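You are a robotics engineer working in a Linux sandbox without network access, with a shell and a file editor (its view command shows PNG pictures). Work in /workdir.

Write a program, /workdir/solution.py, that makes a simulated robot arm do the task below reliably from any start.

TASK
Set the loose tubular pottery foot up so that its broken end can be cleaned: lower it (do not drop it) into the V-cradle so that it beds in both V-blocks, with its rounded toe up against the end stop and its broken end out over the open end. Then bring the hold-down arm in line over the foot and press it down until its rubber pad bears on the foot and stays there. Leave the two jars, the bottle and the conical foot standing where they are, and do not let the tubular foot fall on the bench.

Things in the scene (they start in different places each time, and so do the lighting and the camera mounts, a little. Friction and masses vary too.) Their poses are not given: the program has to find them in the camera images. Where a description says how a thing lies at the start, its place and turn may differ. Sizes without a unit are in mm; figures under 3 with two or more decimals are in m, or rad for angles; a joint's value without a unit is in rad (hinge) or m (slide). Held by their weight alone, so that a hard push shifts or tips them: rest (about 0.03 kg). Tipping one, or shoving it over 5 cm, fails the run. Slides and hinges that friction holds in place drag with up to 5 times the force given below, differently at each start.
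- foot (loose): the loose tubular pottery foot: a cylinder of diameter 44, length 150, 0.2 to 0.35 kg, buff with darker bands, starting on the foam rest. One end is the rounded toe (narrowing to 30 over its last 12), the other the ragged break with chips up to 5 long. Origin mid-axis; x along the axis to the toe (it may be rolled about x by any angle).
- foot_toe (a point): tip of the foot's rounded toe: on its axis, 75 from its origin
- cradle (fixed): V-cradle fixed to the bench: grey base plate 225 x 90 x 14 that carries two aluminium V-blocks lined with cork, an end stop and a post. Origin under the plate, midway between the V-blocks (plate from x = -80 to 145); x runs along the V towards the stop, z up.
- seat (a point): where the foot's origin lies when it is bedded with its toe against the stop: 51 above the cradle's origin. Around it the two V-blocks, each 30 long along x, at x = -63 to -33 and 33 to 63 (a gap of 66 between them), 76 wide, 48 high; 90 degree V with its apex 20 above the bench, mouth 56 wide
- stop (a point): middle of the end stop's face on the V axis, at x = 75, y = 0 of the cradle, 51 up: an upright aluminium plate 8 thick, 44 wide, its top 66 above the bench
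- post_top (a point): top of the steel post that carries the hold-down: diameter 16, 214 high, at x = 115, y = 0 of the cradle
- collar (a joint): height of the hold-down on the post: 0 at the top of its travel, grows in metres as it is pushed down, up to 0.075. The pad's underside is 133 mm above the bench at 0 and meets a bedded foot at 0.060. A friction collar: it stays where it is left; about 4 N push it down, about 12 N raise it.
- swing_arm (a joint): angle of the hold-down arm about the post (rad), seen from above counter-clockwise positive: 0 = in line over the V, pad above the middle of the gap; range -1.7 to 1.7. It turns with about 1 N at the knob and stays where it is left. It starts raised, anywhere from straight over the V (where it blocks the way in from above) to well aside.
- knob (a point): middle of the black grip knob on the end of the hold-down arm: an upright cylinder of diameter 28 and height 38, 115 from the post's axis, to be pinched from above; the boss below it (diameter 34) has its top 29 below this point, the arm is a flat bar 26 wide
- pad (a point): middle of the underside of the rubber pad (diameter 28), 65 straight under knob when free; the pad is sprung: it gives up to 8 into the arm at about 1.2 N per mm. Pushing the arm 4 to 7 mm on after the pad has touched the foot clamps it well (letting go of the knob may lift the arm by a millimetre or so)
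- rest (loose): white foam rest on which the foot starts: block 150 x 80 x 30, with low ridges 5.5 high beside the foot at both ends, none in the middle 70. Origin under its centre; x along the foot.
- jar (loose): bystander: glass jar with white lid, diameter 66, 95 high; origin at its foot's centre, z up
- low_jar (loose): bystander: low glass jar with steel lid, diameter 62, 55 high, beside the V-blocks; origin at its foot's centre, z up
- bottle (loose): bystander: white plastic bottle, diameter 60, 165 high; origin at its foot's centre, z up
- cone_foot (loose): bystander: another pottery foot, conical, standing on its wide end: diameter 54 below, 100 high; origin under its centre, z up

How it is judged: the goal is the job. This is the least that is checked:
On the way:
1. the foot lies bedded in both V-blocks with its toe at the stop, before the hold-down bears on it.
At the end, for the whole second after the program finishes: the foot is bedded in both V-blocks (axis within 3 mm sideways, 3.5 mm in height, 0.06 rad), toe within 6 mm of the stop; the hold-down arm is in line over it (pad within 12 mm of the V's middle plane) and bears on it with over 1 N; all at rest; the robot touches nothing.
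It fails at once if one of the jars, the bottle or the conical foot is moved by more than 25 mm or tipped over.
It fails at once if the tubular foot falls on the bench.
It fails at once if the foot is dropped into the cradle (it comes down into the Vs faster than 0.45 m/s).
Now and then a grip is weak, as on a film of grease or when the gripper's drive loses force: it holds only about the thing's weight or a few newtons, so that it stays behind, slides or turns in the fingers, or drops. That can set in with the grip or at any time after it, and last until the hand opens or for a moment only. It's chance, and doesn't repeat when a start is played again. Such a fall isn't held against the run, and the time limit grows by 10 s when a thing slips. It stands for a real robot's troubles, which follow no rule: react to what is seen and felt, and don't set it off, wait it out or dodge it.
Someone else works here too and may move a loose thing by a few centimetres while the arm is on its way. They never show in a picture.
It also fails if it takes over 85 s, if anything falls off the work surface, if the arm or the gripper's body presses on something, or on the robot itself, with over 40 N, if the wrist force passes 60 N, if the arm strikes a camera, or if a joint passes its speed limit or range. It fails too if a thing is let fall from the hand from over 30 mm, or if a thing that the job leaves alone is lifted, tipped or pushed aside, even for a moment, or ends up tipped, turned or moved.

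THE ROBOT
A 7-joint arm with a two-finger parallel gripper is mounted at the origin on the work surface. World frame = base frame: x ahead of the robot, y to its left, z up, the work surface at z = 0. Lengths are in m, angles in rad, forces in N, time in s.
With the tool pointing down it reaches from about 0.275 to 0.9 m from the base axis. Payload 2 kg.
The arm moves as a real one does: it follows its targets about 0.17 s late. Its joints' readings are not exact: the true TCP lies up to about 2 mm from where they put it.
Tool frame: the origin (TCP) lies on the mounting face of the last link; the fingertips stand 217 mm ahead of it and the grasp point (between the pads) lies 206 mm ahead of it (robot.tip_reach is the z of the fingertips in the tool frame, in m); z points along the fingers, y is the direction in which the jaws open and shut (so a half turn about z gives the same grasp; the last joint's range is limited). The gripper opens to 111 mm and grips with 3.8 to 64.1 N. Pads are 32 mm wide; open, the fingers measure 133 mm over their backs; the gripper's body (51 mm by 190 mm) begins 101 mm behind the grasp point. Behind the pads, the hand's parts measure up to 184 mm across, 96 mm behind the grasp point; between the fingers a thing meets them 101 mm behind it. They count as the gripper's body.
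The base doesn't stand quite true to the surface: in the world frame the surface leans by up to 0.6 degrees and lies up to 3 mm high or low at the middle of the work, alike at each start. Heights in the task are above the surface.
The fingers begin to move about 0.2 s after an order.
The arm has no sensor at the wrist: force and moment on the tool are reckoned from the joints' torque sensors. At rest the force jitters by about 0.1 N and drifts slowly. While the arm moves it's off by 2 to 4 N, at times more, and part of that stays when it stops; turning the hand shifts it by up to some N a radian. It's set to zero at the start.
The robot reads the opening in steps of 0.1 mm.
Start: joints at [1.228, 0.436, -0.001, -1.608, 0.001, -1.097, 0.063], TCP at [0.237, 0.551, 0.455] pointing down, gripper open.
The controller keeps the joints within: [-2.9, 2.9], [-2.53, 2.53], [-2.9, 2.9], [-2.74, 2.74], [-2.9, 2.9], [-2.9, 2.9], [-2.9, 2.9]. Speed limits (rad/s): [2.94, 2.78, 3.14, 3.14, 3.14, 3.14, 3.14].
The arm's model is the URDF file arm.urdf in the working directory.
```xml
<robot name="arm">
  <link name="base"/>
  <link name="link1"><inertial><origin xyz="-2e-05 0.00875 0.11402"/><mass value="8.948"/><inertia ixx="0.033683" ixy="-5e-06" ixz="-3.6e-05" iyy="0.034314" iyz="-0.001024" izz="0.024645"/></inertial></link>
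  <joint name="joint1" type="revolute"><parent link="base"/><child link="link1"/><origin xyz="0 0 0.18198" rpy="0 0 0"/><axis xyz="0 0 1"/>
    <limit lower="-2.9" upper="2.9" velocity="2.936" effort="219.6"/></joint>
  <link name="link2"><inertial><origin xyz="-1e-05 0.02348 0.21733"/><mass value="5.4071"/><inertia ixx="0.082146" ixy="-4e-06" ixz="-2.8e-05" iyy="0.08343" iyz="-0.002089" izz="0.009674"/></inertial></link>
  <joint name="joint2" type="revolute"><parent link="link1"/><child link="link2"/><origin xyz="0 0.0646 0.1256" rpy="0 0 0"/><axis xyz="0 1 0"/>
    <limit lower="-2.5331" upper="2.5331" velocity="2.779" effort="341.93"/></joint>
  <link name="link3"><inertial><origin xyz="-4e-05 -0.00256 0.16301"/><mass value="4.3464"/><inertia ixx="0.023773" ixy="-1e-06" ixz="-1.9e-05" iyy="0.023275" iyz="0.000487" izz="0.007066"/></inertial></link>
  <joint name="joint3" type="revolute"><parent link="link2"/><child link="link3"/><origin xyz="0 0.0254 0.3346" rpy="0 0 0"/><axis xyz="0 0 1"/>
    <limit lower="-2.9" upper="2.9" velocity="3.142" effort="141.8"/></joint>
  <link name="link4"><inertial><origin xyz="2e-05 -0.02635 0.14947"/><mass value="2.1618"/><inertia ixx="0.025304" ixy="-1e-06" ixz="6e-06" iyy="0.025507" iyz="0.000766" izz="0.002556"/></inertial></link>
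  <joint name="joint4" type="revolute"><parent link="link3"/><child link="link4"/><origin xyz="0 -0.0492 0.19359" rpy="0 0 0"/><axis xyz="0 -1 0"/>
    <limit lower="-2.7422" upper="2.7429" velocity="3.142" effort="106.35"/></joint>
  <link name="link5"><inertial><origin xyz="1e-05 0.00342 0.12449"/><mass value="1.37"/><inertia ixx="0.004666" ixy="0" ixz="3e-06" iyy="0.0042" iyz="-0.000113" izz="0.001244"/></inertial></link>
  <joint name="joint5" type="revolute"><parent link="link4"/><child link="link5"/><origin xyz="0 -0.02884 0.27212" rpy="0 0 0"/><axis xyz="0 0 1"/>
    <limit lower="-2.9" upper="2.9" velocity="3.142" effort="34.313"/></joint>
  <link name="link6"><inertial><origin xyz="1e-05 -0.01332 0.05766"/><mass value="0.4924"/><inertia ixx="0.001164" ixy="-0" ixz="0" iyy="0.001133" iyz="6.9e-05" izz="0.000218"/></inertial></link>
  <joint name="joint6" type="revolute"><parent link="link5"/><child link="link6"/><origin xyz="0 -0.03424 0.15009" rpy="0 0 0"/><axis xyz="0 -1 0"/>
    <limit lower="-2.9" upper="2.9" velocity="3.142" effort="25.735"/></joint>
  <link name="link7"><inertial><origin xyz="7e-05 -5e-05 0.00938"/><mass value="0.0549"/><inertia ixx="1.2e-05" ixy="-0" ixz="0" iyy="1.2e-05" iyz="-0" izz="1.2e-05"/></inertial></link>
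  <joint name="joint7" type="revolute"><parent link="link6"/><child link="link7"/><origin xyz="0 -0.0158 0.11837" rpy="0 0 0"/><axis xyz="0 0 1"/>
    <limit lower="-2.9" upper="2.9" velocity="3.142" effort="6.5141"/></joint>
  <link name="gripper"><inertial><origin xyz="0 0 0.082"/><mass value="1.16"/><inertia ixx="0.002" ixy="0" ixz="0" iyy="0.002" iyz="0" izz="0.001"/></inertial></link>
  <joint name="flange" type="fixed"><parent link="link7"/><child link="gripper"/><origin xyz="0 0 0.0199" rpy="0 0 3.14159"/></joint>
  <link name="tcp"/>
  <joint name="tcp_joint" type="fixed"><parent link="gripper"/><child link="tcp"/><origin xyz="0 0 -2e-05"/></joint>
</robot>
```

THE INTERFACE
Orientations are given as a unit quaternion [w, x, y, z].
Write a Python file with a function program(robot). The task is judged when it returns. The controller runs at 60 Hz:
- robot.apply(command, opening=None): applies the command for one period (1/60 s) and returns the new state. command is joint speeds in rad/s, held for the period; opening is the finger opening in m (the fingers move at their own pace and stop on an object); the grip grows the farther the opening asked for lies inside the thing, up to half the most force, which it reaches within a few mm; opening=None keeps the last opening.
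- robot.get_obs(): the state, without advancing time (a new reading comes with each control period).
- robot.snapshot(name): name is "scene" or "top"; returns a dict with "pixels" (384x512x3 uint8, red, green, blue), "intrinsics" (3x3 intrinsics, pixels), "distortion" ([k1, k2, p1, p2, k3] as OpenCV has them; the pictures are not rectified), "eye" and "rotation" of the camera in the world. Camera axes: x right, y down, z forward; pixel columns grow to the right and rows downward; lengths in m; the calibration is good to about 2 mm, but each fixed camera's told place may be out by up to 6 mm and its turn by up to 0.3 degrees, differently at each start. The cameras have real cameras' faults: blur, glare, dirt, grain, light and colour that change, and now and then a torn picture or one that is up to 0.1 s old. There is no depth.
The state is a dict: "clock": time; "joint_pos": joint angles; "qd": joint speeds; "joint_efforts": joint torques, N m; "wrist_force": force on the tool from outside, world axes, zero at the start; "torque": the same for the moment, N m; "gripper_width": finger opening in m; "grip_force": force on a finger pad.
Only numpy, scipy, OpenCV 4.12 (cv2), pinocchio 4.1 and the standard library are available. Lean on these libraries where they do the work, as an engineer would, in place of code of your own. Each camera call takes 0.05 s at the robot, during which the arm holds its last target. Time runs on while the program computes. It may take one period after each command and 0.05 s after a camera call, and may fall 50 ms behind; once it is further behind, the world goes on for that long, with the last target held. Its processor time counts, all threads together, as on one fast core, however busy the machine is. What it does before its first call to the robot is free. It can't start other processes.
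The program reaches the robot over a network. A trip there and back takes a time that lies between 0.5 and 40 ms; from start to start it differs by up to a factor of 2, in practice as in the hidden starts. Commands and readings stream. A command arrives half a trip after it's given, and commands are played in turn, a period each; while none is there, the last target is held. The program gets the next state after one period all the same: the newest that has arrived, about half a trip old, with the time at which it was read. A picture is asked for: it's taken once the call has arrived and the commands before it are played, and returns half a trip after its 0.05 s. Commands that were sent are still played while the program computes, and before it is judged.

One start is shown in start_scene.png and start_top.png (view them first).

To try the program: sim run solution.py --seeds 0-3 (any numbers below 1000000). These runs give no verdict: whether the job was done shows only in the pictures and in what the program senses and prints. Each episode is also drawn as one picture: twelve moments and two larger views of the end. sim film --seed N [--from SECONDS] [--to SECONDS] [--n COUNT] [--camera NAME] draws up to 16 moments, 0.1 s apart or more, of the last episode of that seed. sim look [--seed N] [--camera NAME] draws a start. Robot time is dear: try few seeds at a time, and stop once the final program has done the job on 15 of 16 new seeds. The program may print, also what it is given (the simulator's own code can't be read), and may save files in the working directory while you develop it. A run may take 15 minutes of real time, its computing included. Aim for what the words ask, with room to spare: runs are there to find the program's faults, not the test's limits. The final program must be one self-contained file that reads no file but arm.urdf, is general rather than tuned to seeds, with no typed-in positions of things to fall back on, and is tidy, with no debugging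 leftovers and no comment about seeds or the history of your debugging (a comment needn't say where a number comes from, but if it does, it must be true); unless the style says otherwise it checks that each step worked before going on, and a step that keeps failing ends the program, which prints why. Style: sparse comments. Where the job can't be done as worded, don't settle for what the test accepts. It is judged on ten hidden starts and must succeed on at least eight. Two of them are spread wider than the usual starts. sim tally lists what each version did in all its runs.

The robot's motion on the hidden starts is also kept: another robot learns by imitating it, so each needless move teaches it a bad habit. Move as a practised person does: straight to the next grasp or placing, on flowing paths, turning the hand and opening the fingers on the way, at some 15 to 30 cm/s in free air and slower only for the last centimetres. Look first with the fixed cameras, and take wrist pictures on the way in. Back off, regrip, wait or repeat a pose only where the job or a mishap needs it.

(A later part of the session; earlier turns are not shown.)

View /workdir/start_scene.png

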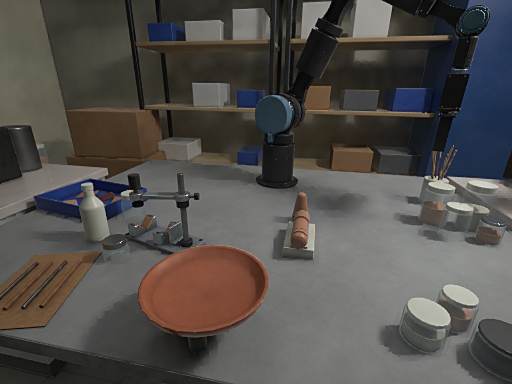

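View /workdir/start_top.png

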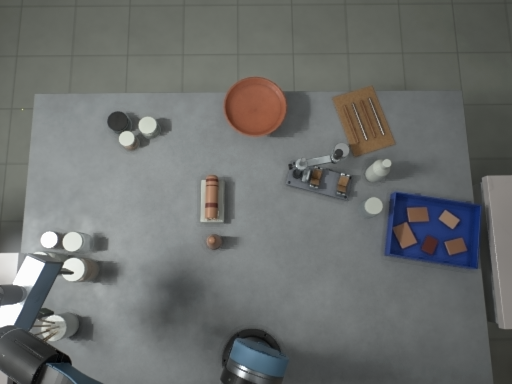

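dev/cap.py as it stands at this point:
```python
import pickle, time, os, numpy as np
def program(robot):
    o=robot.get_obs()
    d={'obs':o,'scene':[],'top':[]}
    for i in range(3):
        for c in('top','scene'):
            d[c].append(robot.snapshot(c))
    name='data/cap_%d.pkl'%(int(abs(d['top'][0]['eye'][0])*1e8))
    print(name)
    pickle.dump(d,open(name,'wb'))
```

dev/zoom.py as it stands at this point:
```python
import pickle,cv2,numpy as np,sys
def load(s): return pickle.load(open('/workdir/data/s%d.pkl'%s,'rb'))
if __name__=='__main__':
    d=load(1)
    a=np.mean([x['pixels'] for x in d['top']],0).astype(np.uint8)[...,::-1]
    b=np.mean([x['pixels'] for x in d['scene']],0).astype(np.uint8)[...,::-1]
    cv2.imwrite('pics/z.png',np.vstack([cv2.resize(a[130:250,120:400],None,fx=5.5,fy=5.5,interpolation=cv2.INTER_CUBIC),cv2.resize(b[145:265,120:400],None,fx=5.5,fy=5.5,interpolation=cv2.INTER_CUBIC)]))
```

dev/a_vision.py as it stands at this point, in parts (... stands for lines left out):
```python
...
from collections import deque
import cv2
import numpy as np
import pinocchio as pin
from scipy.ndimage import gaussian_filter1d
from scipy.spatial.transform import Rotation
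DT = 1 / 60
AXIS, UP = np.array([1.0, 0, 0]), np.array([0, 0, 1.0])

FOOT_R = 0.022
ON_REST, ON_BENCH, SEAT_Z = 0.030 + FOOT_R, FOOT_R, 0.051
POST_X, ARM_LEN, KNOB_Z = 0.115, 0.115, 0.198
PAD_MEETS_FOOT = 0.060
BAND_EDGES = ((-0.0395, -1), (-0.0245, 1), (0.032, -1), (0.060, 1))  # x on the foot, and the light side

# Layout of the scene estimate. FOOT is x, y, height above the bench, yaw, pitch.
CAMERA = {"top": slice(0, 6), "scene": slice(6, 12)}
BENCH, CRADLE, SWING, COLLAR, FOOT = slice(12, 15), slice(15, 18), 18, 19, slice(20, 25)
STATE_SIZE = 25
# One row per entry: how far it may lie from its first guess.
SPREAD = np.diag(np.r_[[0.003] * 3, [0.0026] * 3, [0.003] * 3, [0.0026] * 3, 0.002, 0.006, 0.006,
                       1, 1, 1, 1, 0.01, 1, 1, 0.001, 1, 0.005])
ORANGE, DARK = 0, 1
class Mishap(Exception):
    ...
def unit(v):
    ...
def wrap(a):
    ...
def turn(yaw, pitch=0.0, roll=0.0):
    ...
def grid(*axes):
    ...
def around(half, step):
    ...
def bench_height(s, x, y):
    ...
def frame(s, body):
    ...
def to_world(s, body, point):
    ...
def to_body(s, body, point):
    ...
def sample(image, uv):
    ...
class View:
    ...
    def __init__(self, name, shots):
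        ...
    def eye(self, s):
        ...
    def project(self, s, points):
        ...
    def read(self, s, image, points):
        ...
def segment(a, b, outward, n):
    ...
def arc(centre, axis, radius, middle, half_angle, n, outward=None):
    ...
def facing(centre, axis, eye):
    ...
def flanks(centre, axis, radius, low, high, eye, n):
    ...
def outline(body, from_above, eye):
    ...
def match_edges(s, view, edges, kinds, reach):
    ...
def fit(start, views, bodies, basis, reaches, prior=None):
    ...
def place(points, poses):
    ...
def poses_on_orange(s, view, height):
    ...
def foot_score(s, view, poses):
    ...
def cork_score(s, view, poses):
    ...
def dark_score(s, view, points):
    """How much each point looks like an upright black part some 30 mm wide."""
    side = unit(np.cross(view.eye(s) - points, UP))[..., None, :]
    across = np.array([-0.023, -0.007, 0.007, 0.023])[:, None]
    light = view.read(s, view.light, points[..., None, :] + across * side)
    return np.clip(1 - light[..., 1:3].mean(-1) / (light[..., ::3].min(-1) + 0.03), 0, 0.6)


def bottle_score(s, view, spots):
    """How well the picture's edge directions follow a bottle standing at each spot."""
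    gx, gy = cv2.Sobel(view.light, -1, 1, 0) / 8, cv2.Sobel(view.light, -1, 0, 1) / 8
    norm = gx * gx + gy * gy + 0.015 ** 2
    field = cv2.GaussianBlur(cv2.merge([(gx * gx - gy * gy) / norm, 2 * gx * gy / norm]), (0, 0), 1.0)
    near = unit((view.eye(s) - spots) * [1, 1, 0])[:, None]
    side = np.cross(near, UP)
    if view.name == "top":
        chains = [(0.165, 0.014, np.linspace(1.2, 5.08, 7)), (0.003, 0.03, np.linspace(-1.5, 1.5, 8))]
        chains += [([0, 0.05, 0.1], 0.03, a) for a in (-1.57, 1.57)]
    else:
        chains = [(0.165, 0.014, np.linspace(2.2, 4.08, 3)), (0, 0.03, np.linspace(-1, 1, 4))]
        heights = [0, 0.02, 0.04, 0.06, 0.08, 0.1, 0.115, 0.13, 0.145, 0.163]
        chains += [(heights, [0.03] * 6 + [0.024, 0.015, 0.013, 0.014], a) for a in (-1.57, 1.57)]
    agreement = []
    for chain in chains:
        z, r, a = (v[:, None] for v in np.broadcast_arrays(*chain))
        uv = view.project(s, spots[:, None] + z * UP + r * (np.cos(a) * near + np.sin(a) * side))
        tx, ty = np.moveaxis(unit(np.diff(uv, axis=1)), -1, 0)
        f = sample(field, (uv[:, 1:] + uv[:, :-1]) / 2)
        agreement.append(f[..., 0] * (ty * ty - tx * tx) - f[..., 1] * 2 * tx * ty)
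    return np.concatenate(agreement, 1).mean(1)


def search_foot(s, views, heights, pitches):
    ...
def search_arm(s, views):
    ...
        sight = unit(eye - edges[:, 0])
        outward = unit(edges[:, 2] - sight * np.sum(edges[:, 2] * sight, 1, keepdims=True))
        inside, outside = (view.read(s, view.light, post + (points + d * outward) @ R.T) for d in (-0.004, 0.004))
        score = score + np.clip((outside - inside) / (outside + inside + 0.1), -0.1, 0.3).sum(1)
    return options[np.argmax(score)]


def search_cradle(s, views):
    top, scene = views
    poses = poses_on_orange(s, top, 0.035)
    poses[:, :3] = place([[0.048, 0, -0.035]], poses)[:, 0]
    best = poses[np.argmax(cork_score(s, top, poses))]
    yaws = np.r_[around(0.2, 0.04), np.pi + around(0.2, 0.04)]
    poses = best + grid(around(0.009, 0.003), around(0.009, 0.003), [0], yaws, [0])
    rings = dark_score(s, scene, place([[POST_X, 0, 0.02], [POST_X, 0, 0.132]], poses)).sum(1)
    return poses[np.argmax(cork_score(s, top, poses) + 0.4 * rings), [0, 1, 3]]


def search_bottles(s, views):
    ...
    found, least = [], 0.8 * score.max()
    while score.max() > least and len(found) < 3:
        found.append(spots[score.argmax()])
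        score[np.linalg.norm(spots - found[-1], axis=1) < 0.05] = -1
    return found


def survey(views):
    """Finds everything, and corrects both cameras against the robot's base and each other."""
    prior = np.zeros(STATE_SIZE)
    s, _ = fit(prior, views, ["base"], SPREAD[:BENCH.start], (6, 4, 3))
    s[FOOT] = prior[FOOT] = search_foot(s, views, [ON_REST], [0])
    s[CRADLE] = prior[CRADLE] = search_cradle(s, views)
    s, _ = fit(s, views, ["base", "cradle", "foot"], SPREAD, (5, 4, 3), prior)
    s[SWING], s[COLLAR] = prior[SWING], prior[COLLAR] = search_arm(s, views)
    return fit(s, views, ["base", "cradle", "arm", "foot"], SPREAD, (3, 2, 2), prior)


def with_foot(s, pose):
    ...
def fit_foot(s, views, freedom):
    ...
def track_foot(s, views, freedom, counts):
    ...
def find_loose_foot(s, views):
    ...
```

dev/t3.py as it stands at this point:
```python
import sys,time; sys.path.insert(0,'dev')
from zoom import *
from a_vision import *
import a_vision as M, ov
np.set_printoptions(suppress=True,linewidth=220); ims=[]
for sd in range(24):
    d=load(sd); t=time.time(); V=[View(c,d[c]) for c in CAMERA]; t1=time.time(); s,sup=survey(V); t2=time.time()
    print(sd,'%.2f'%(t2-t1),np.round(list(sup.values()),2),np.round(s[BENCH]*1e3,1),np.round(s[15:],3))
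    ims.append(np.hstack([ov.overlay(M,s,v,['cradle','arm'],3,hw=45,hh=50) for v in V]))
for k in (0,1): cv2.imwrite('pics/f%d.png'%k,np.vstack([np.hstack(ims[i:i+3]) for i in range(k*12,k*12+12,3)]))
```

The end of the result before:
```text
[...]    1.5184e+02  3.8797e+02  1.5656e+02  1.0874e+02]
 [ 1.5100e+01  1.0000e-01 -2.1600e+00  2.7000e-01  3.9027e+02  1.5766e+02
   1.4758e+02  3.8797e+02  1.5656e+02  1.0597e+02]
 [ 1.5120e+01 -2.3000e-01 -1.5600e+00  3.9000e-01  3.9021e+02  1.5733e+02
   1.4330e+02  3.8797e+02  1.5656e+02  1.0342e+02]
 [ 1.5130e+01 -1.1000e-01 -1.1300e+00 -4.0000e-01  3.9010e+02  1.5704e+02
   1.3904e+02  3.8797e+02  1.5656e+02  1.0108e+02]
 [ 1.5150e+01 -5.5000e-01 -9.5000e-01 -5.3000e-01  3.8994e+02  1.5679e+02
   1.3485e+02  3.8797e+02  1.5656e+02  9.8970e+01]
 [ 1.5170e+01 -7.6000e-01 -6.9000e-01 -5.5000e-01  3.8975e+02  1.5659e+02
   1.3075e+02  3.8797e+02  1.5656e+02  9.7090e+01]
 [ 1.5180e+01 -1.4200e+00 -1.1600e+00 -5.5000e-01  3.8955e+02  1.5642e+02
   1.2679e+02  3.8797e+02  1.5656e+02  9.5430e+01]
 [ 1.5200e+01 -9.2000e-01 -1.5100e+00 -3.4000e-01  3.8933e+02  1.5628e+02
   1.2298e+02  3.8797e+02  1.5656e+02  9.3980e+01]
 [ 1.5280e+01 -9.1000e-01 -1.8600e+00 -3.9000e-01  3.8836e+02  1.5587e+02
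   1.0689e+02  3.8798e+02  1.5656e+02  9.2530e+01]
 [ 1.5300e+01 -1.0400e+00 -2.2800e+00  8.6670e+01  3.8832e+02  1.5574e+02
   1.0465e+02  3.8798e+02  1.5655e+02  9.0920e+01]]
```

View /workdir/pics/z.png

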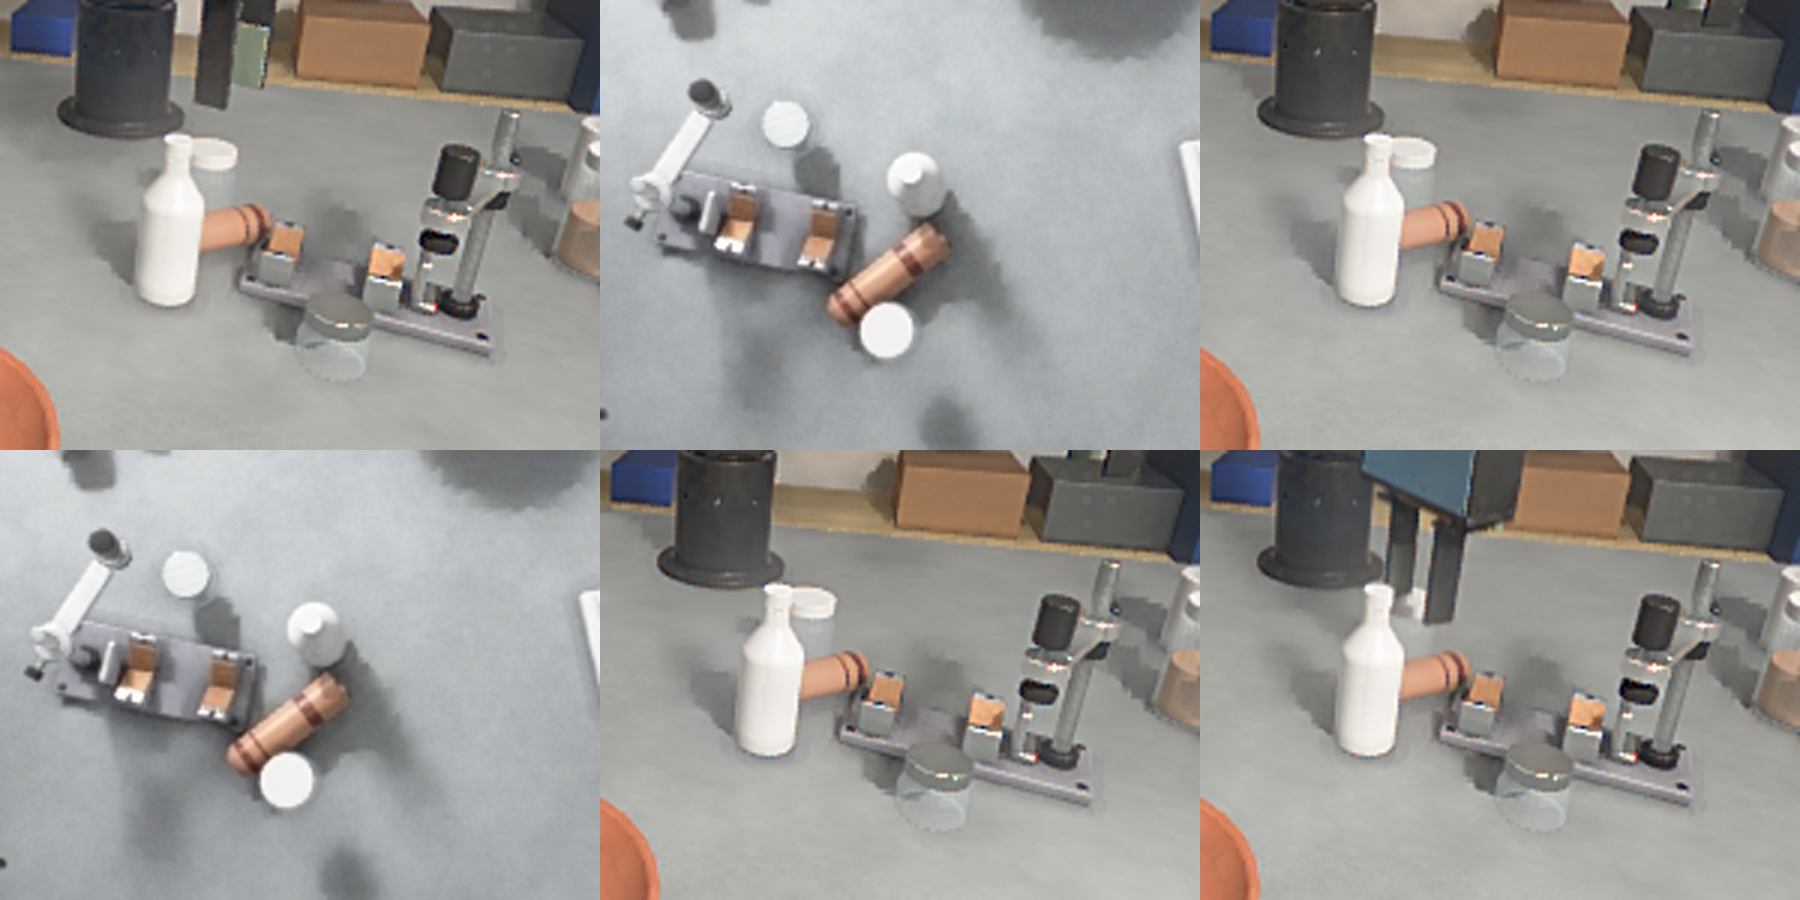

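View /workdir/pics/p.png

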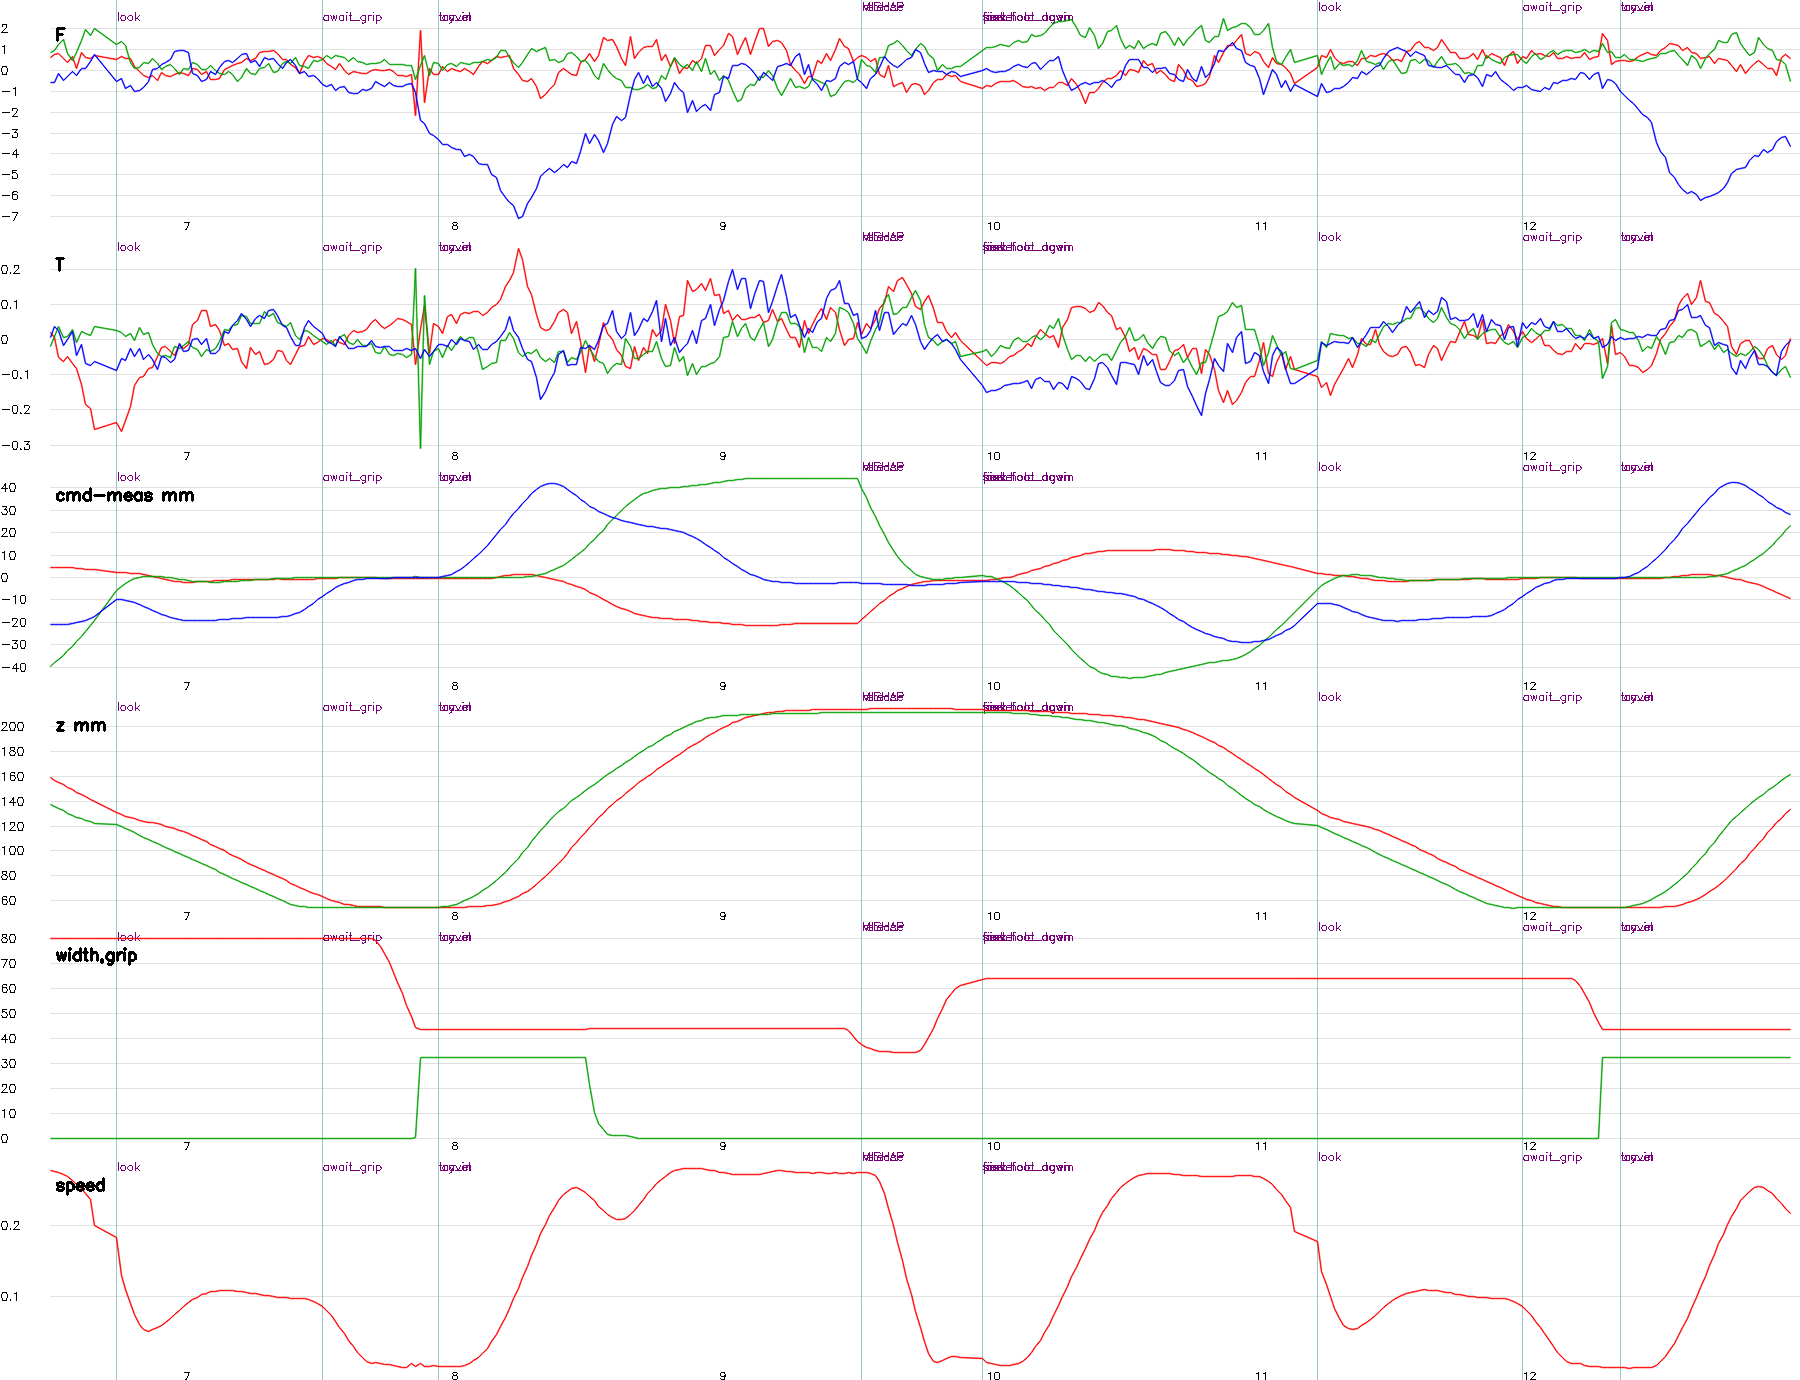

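```bash
cd /workdir; python3 - <<'E'
def rep(a,b):
    global t
    assert t.count(a)==1,(a,t.count(a)); t=t.replace(a,b)
def between(a,b,new):
    global t
    i=t.index(a); j=t.index(b,i) if b else len(t); t=t[:i]+new+t[j:]
t=open('dev/a_vision.py').read()
rep('''
# Layout of''','''
# Profiles (heights, radii) of the upright bystanders; of a glass jar only the lid shows.
BOTTLE = ((0, 0.025, 0.05, 0.075, 0.1, 0.115, 0.13, 0.145, 0.163), (0.03,) * 5 + (0.024, 0.015, 0.013, 0.014))
LOW_BYSTANDERS = (((0.082, 0.095), (0.033, 0.033)), ((0.043, 0.055), (0.031, 0.031)),
                  ((0, 0.03, 0.06, 0.095), (0.027, 0.023, 0.018, 0.012)))

# Layout of''')
between("def bottle_score","    agreement = []",'''def standing_score(s, view, spots, profile):
    """How well the picture's edge directions follow a round thing standing at each spot."""
    gx, gy = cv2.Sobel(view.light, -1, 1, 0) / 8, cv2.Sobel(view.light, -1, 0, 1) / 8
    norm = gx * gx + gy * gy + 0.015 ** 2
    field = cv2.GaussianBlur(cv2.merge([(gx * gx - gy * gy) / norm, 2 * gx * gy / norm]), (0, 0), 1.0)
    near = unit((view.eye(s) - spots) * [1, 1, 0])[:, None]
    side = np.cross(near, UP)
    heights, radii = profile
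    every, points = (4, 8) if view.name == "top" else (1, 5)
    chains = [(heights[-1], radii[-1], np.linspace(1.5, 4.78, points)), (heights[0], radii[0], np.linspace(-1.5, 1.5, points))]
    chains += [(heights[::every], radii[::every], a) for a in (-1.57, 1.57) if len(heights) > every]
''')
between("def search_cradle","def survey",'''def peaks(score, points, count, least=-np.inf):
    """The best points that lie at least 5 cm apart."""
    score, found = score.copy(), []
    while len(found) < count and score.max() > least:
        found.append(points[score.argmax()])
        score[np.linalg.norm(points[:, :2] - found[-1][:2], axis=1) < 0.05] = -np.inf
    return found


def search_cradle(s, views):
    top, scene = views
    poses = poses_on_orange(s, top, 0.035)
    poses[:, :3] = place([[0.048, 0, -0.035]], poses)[:, 0]
    yaws = np.r_[around(0.24, 0.04), np.pi + around(0.24, 0.04)]
    nearby = grid(around(0.009, 0.003), around(0.009, 0.003), [0], yaws, [0])
    poses = np.vstack([pose + nearby for pose in peaks(cork_score(s, top, poses), poses, 4)])
    rings = dark_score(s, scene, place([[POST_X, 0, 0.02], [POST_X, 0, 0.132]], poses)).sum(1)
    return poses[np.argmax(cork_score(s, top, poses) + 0.4 * rings), [0, 1, 3]]


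def search_bottles(s, views):
    """Cylinders (x, y, radius, top) for every spot that may be the bottle, the one tall bystander."""
    top = views[0]
    spots = grid(np.arange(0.25, 0.85, 0.005), np.arange(-0.6, 0.6, 0.005), [0])
    caps = top.project(s, spots[:, None] + 0.16 * UP)
    bright = sample(top.light, caps) > 1.02 * sample(cv2.blur(top.light, (41, 41)), caps)
    spots = spots[(bright & (np.abs(sample(top.tint, caps)) < 0.2))[:, 0]]
    score = sum(standing_score(s, v, spots, BOTTLE) for v in views)
    return [(x, y, *size) for x, y, _ in peaks(score, spots, 3, 0.75 * score.max())
            for size in ((0.016, 0.165), (0.031, 0.125))]


def search_low_bystanders(s, views):
    """Cylinders for the jars and the conical foot where they stand near the foot."""
    spots = grid(around(0.14, 0.004), around(0.14, 0.004), [0]) + frame(s, "foot")[1] * [1, 1, 0]
    found = []
    for heights, radii in LOW_BYSTANDERS:
        score = sum(standing_score(s, v, spots, (heights, radii)) for v in views)
        found += [(x, y, radii[0], heights[-1]) for x, y, _ in peaks(score, spots, 2, 0.8)]
    return found


''')
open('dev/a_vision.py','w').write(t)
E
sed -i 's/range(3)/range(3)/' dev/cap.py; sim run dev/cap.py --seeds 24-63 > /tmp/o.txt; python3 - <<'E'
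import re,os
t=open('/tmp/o.txt').read()
for s,f in re.findall(r'seed (\d+):.*?(data/cap_\d+.pkl)',t,re.S): os.rename(f,'data/s%s.pkl'%s)
E
cat > dev/t3.py <<'E'
import sys,time; sys.path.insert(0,'dev')
from zoom import *
from a_vision import *
import a_vision as M, ov
np.set_printoptions(suppress=True,linewidth=220); ims=[]
for sd in range(64):
    d=load(sd); V=[View(c,d[c]) for c in CAMERA]; t1=time.time(); s,sup=survey(V); b=search_bottles(s,V); t2=time.time()
    print(sd,'%.2f'%(t2-t1),np.round(list(sup.values()),2),np.round(s[BENCH]*1e3),np.round(s[15:24],3),[np.round(to_body(s,'cradle',np.r_[x[:2],0])[:2],2).tolist() for x in b[::2]])
    s2=s.copy(); s2[FOOT][:2]=to_world(s,'cradle',[-.08,0,0])[:2]
    low=search_low_bystanders(s2,V)+search_low_bystanders(s,V)
    im=cv2.resize(np.clip(V[0].pixels[...,::-1]*min(3,max(1,130/np.median(V[0].pixels[150:300]))),0,255).astype(np.uint8),None,fx=1.5,fy=1.5)
    for x,y,r,h in low+b[::2]: cv2.circle(im,tuple(np.int32(V[0].project(s,np.array([x,y,h]))*1.5)),int(r*460),{.095:(0,0,255),.055:(0,255,0),.165:(255,0,0)}[h] if r!=.027 else (255,0,255),1)
    for p,c in((to_world(s,'foot',[.075,0,0]),(0,255,255)),(to_world(s,'arm',[-ARM_LEN,0,.217]),(0,255,255))): cv2.circle(im,tuple(np.int32(V[0].project(s,p)*1.5)),3,c,-1)
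    ims.append(im[165:400,150:630].copy()); cv2.putText(ims[-1],str(sd),(5,20),0,.7,(0,255,255),2)
for k in (0,1): cv2.imwrite('pics/f%d.png'%k,np.vstack([np.hstack(ims[i:i+4]) for i in range(k*32,k*32+32,4)]))
E
OMP_NUM_THREADS=1 python3 dev/t3.py
```

View /workdir/pics/f1.png

```text
0 0.54 [1.   0.86 1.   0.96] [-0.  1. -2.] [ 0.564 -0.102  1.28   0.185  0.016  0.63   0.221  0.053  2.211] [[-0.15, -0.08]]
1 0.43 [0.91 0.92 1.   1.  ] [ 1.  3. -5.] [ 0.443  0.188  1.852 -0.228  0.026  0.613 -0.135  0.053  1.657] [[-0.16, -0.08]]
2 0.53 [0.91 0.87 0.87 0.94] [-1.  2. -0.] [ 0.535 -0.099  1.33  -0.944  0.005  0.571  0.235  0.052  0.319] [[-0.15, -0.07]]
3 0.43 [0.96 0.92 0.85 0.9 ] [-0.  6. -6.] [ 0.476  0.262  1.617 -0.541  0.019  0.482 -0.132  0.053  0.619] [[-0.15, -0.06]]
4 0.41 [1.   0.74 0.88 0.97] [-0. -1. -4.] [ 0.577 -0.138  1.311 -0.196  0.006  0.581  0.132  0.052  0.658] [[-0.15, -0.08]]
5 0.43 [0.99 0.96 0.94 0.99] [ 0.  3. -9.] [ 0.615  0.134  1.438  0.235  0.001  0.572 -0.247  0.052 -0.309] [[-0.15, -0.07], [-0.14, 0.06]]
6 0.42 [0.99 0.71 0.97 0.97] [ 1.  2. -5.] [ 0.631 -0.203  1.503 -0.056  0.011  0.537  0.142  0.052  1.214] [[-0.16, -0.06]]
7 0.38 [1.   0.84 0.87 0.99] [-0.  1. -9.] [ 0.554  0.287  1.412 -0.254  0.013  0.497 -0.103  0.053  2.508] [[-0.15, -0.07]]
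8 0.40 [1.   0.76 1.   0.97] [-1.  3. -8.] [ 0.605 -0.197  1.735 -0.004  0.01   0.547  0.078  0.053  0.841] [[-0.15, -0.07]]
9 0.39 [1.   0.94 0.96 0.97] [ 1.  6. -5.] [ 0.481  0.316  1.731 -0.539  0.003  0.657 -0.248  0.053  2.635] [[-0.15, -0.08]]
10 0.44 [1.   0.88 0.83 0.97] [ 1. -1. -2.] [ 0.493 -0.259  1.364 -1.057  0.018  0.583  0.132  0.052  2.395] [[-0.15, -0.08]]
11 0.37 [0.91 0.78 0.94 0.83] [-0.  0. -5.] [ 0.508 -0.187  1.286 -0.328  0.004  0.587  0.145  0.052  0.433] [[-0.15, -0.06]]
12 0.41 [0.95 0.88 1.   0.96] [ 0.  0. -9.] [ 0.44   0.277  1.386  0.419  0.006  0.487 -0.239  0.052  0.204] [[-0.14, -0.08], [-0.15, 0.05]]
13 0.42 [1.   0.95 0.91 1.  ] [ 1.  6. -7.] [ 0.601  0.164  1.42  -0.884  0.004  0.599 -0.166  0.053 -0.53 ] [[-0.15, 0.06], [-0.16, -0.06]]
14 0.47 [1.   0.93 0.89 0.89] [ 1.  5. -5.] [ 0.488  0.265  1.789  0.732  0.001  0.638 -0.085  0.053  2.384] [[-0.15, -0.06]]
15 0.49 [0.98 0.84 0.77 0.98] [ 0. -2. -3.] [ 0.512 -0.234  1.291 -0.807  0.021  0.522  0.135  0.052  0.721] [[-0.16, -0.07]]
16 0.52 [0.98 0.91 0.97 0.99] [-1.  3. -8.] [ 0.596  0.129  1.474 -1.225  0.015  0.628 -0.282  0.053 -3.158] [[-0.16, -0.07], [-0.15, 0.06]]
17 0.44 [0.99 0.77 0.98 0.97] [ 1. -1. -6.] [ 0.58  -0.253  1.481 -0.6    0.022  0.484  0.205  0.052  2.189] [[-0.15, -0.09]]
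18 0.45 [0.94 0.91 0.91 1.  ] [ 0.  7. -6.] [ 0.508  0.162  1.31  -0.506  0.015  0.645 -0.217  0.053  1.928] [[-0.15, -0.07], [-0.14, 0.06]]
19 0.43 [0.99 0.84 0.81 0.98] [-0.  3. -9.] [ 0.54   0.282  1.309 -0.135  0.016  0.623 -0.138  0.053  1.887] [[-0.15, -0.07]]
20 0.45 [0.96 1.   0.96 0.98] [ 1.  3. -7.] [ 0.498  0.172  1.582 -1.065  0.003  0.584 -0.146  0.053 -2.744] [[-0.16, -0.08]]
21 0.44 [1.   0.82 1.   0.9 ] [ 1.  2. -4.] [ 0.502 -0.253  1.322  0.414  0.005  0.571  0.219  0.053  0.12 ] [[-0.16, -0.06]]
22 0.41 [0.95 0.92 1.   0.98] [-1.  1. -6.] [ 0.571  0.247  1.656 -0.031  0.014  0.599 -0.125  0.053 -3.194] [[-0.16, -0.08]]
23 0.40 [1.   0.82 1.   0.98] [ 0.  1. -5.] [ 0.557 -0.129  1.342  0.555  0.019  0.483  0.211  0.053  0.815] [[-0.15, -0.07]]
24 0.40 [0.99 0.81 0.99 0.99] [-1. -2. -8.] [ 0.49   0.263  1.568  0.713  0.012  0.482 -0.272  0.053 -0.358] [[-0.16, -0.08], [-0.16, 0.06]]
25 0.38 [0.99 0.9  0.86 1.  ] [ 0.  1. -3.] [ 0.483 -0.201  1.485 -0.972  0.012  0.618  0.06   0.053  2.052] [[-0.15, -0.08]]
26 0.45 [1.   0.83 1.   0.97] [-0.  3. -5.] [ 0.555 -0.247  1.696 -0.346  0.008  0.595  0.241  0.052  0.748] [[-0.15, -0.07]]
27 0.38 [1.   0.78 0.81 0.84] [-1.  1. -7.] [ 0.483  0.192  1.475 -0.404  0.     0.474 -0.104  0.052  0.365] [[-0.16, -0.06]]
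28 0.37 [1.   0.7  1.   0.91] [-1. -1. -3.] [ 0.613 -0.141  1.302  0.675  0.024  0.496  0.101  0.052  3.015] [[-0.15, -0.06]]
29 0.39 [1.   0.73 1.   0.88] [ 0. -2. -5.] [ 0.474 -0.201  1.422 -0.533  0.007  0.419  0.172  0.052  1.602] [[-0.15, -0.08]]
30 0.44 [0.91 0.96 0.82 0.92] [-1.  1. -4.] [ 0.58  -0.143  1.633 -0.999  0.009  0.525  0.152  0.052 -0.046] [[-0.15, -0.07]]
31 0.41 [0.94 0.92 1.   0.93] [ 0.  1. -4.] [ 0.594  0.098  1.554  0.569  0.017  0.466 -0.22   0.052  0.429] [[-0.16, -0.09]]
32 0.40 [0.99 0.96 0.95 0.99] [ -0.   3. -14.] [ 0.514  0.238  1.476 -0.548  0.008  0.647 -0.139  0.053  2.3  ] [[-0.16, -0.08]]
33 0.38 [1.   0.97 0.91 0.99] [-0. -1. -6.] [ 0.568  0.222  1.418  0.512  0.02   0.502 -0.169  0.053  1.869] [[-0.16, -0.07]]
34 0.40 [0.98 0.85 0.96 0.98] [-1.  4. -6.] [ 0.547 -0.24   1.671  0.112  0.001  0.544  0.161  0.053  2.823] [[-0.16, -0.07]]
35 0.40 [0.83 0.89 1.   0.99] [  1.   4. -10.] [ 0.441  0.106  1.836  0.219  0.003  0.51  -0.272  0.053  2.995] [[-0.15, -0.07]]
36 0.43 [0.88 0.84 1.   1.  ] [ 0.  2. -4.] [ 0.484 -0.171  1.506 -0.312  0.003  0.559  0.125  0.053  2.522] [[-0.15, -0.08]]
37 0.44 [0.95 0.88 0.94 0.97] [ -1.  -2. -12.] [ 0.569  0.247  1.705 -0.553  0.002  0.448 -0.242  0.053 -0.301] [[-0.15, -0.09]]
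38 0.44 [0.96 0.93 0.99 0.97] [ 1.  5. -6.] [ 0.561 -0.267  1.651  0.408  0.009  0.538  0.066  0.053  1.423] [[-0.15, -0.08]]
39 0.49 [1.   0.91 1.   0.92] [-0. -0. -8.] [ 0.57   0.281  1.45  -0.004  0.009  0.497 -0.068  0.053  0.891] [[-0.14, -0.06]]
40 0.43 [0.99 0.88 0.89 0.93] [-1. -1. -6.] [ 0.502  0.157  1.317 -0.431  0.006  0.545 -0.231  0.052  0.68 ] [[-0.15, -0.07]]
41 0.39 [1.   0.96 1.   0.97] [ 0.  6. -3.] [ 0.54  -0.207  1.766  0.638  0.004  0.523  0.226  0.052  2.331] [[-0.16, -0.06]]
42 0.42 [1.   0.92 0.97 0.99] [ 0.  4. -7.] [ 0.485 -0.191  1.69   0.325  0.017  0.521  0.21   0.052  2.332] [[-0.16, -0.06]]
43 0.44 [0.94 0.88 0.89 0.95] [ 1.  1. -3.] [ 0.531 -0.207  1.767 -0.708  0.009  0.56   0.18   0.053  0.458] [[-0.14, -0.06]]
44 0.42 [0.96 0.88 0.84 0.94] [ 1.  0. -3.] [ 0.528 -0.237  1.845 -0.735  0.019  0.544  0.144  0.052  0.679] [[-0.15, -0.07]]
45 0.46 [0.93 0.88 0.99 0.95] [ 0.  4. -4.] [ 0.531 -0.131  1.775  0.394  0.003  0.593  0.202  0.052  2.255] [[-0.15, -0.06]]
46 0.40 [0.99 0.8  1.   0.98] [-2.  2. -6.] [ 0.589 -0.22   1.632  0.111  0.019  0.473  0.12   0.052  2.215] [[-0.16, -0.08]]
47 0.40 [1.   0.71 1.   0.98] [ 1.  1. -4.] [ 0.457 -0.134  1.341 -0.148  0.018  0.629  0.161  0.052  2.922] [[-0.15, -0.05], [-0.15, 0.07]]
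48 0.37 [1.   0.91 1.   0.97] [-2.  1. -4.] [ 0.576 -0.151  1.685  0.803  0.009  0.5    0.276  0.052  2.158] [[-0.15, -0.07]]
49 0.41 [1.   0.83 0.91 0.94] [-0.  0. -3.] [ 0.646 -0.165  1.641 -1.282  0.006  0.5    0.222  0.052 -2.794] [[-0.16, -0.06]]
50 0.39 [0.97 0.95 1.   0.98] [-1.  7. -4.] [ 0.493 -0.135  1.852  0.424  0.011  0.61   0.231  0.052  1.441] [[-0.15, -0.09]]
51 0.43 [0.93 0.85 0.93 0.88] [-0.  1. -9.] [ 0.481  0.179  1.409 -0.1    0.009  0.62  -0.099  0.052  2.156] [[-0.15, -0.06]]
52 0.48 [1.   0.82 0.97 0.98] [ 1. -1. -6.] [ 0.58   0.188  1.269  0.903  0.007  0.572 -0.201  0.053 -0.064] [[-0.15, -0.06], [-0.16, 0.07]]
53 0.49 [1.   0.97 0.97 0.83] [-0.  5. -5.] [ 0.584  0.222  1.834 -1.146  0.009  0.661 -0.098  0.053  2.016] [[-0.15, -0.09]]
54 0.42 [0.93 0.85 0.97 0.98] [  0.   4. -11.] [ 0.445  0.193  1.612 -1.323  0.002  0.474 -0.313  0.053 -0.314] [[-0.14, -0.08]]
55 0.42 [0.98 0.93 0.94 0.99] [-1.  6. -5.] [ 0.507  0.264  1.403 -0.634  0.021  0.659 -0.204  0.052 -3.088] [[-0.15, -0.06]]
56 0.38 [0.89 0.96 1.   0.93] [-0.  6. -2.] [ 0.603 -0.197  1.702  0.672  0.021  0.63   0.127  0.053  0.988] [[-0.16, -0.08]]
57 0.39 [1.   0.88 0.97 0.99] [ 1. -2. -6.] [ 0.595 -0.254  1.466 -1.246  0.02   0.558  0.092  0.052  2.377] [[-0.15, -0.07]]
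58 0.37 [1.   0.92 0.91 0.95] [  0.   1. -10.] [ 0.57   0.256  1.408 -0.564  0.01   0.533 -0.032  0.053  0.759] [[-0.15, -0.07]]
59 0.40 [0.95 0.95 0.97 0.97] [-0.  2. -4.] [ 0.553  0.266  1.492  0.409  0.024  0.506 -0.043  0.053 -3.145] [[-0.16, -0.07]]
60 0.43 [1.   0.87 1.   0.98] [-0.  1. -9.] [ 0.576  0.303  1.863 -1.226  0.015  0.487 -0.277  0.053 -2.992] [[-0.16, -0.08]]
61 0.44 [0.95 0.96 1.   0.93] [ 0.  2. -8.] [ 0.483  0.109  1.699  0.205  0.002  0.477 -0.215  0.053 -3.21 ] [[-0.15, -0.09]]
62 0.41 [1.   0.95 0.94 0.97] [-1.  2. -5.] [ 0.49   0.316  1.433  0.492  0.018  0.549 -0.256  0.053 -3.204] [[-0.15, -0.06]]
63 0.44 [0.93 0.97 1.   0.9 ] [ 0.  2. -7.] [ 0.475  0.27   1.575  0.545  0.02   0.589 -0.101  0.053  0.848] [[-0.16, -0.06]]
```

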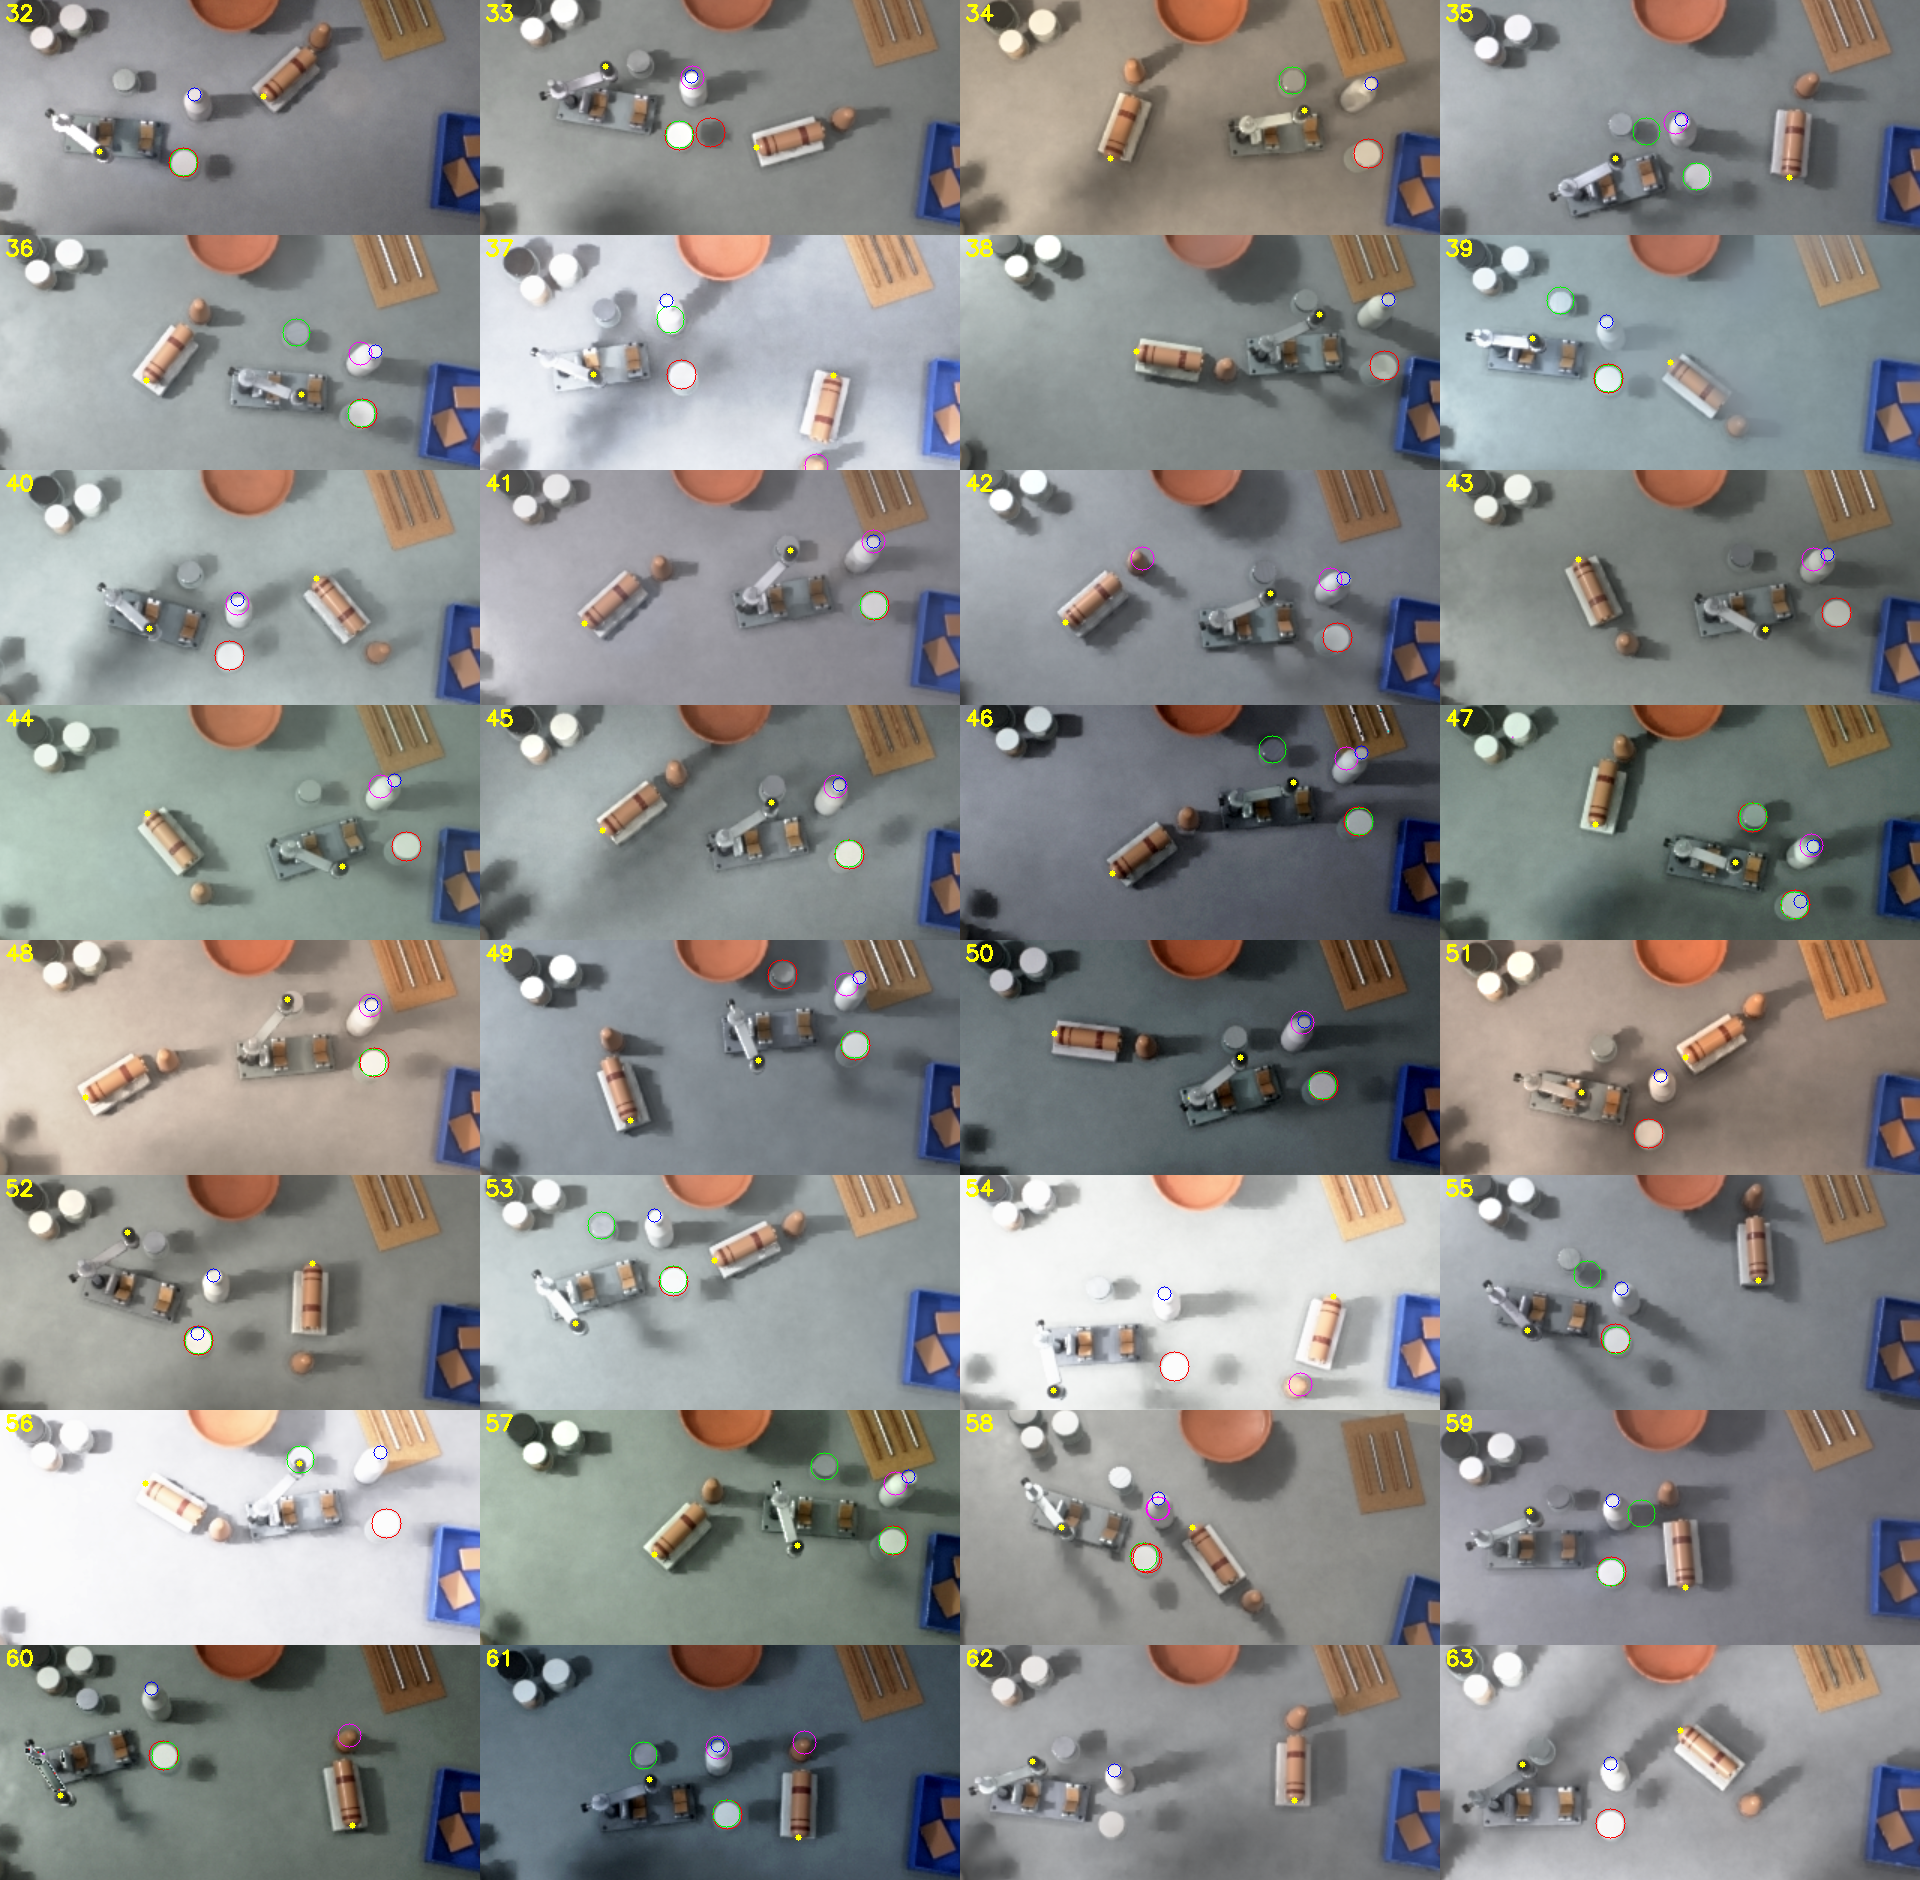

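```bash
cd /workdir; cat > dev/t5.py <<'E'
import sys,time,copy; sys.path.insert(0,'dev')
from zoom import *
from a_vision import *
np.set_printoptions(suppress=True,linewidth=220,precision=2)
res={}
for sd in range(24,64):
    d=load(sd); V=[View(c,d[c]) for c in CAMERA]; s,sup=survey(V)
    T=[copy.copy(v) for v in V]
    for v in T: v.light=v.tint*.4
    def run(name,VV,c,prof,tol):
        spots=grid(around(.12,.003),around(.12,.003),[0])+c*[1,1,0]; sc=sum(standing_score(s,v,spots,prof) for v in VV); dd=np.linalg.norm(spots-c*[1,1,0],axis=1)
        res.setdefault(name,[]).append((sc[dd<tol].max(),sc[dd>tol+.03].max()))
    lj=to_world(s,'cradle',[-.02,-.125,0]); cn=to_world(s,'foot',[-.125,0,0])
    for r in(.029,.031,.033):
      for h in (.053,.056): run(('low',r,h),V,lj,((h-.011,h),(r,r)),.04)
    for nm,VV in(('L',V),('T',T)):
      run(('cone',nm),VV,cn,LOW_BYSTANDERS[2],.04)
      run(('cone2',nm),VV,cn,((0,.02,.04,.06,.088),(.027,.024,.0205,.017,.012)),.04)
for k,v in res.items(): v=np.array(v); print(k,np.percentile(v[:,0],[10,30,50]),np.percentile(v[:,1],[50,90]))
E
OMP_NUM_THREADS=1 python3 dev/t5.py
```

```text
('low', 0.029, 0.053) [0.68 0.81 0.87] [0.55 0.76]
('low', 0.029, 0.056) [0.7  0.81 0.87] [0.56 0.78]
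('low', 0.031, 0.053) [0.59 0.68 0.75] [0.54 0.72]
('low', 0.031, 0.056) [0.61 0.68 0.74] [0.56 0.78]
('low', 0.033, 0.053) [0.55 0.62 0.66] [0.52 0.73]
('low', 0.033, 0.056) [0.56 0.62 0.68] [0.52 0.79]
('cone', 'L') [0.57 0.63 0.7 ] [0.46 0.59]
('cone2', 'L') [0.54 0.67 0.72] [0.44 0.55]
('cone', 'T') [1.04 1.17 1.32] [0.33 0.48]
('cone2', 'T') [0.89 1.06 1.21] [0.34 0.53]
```

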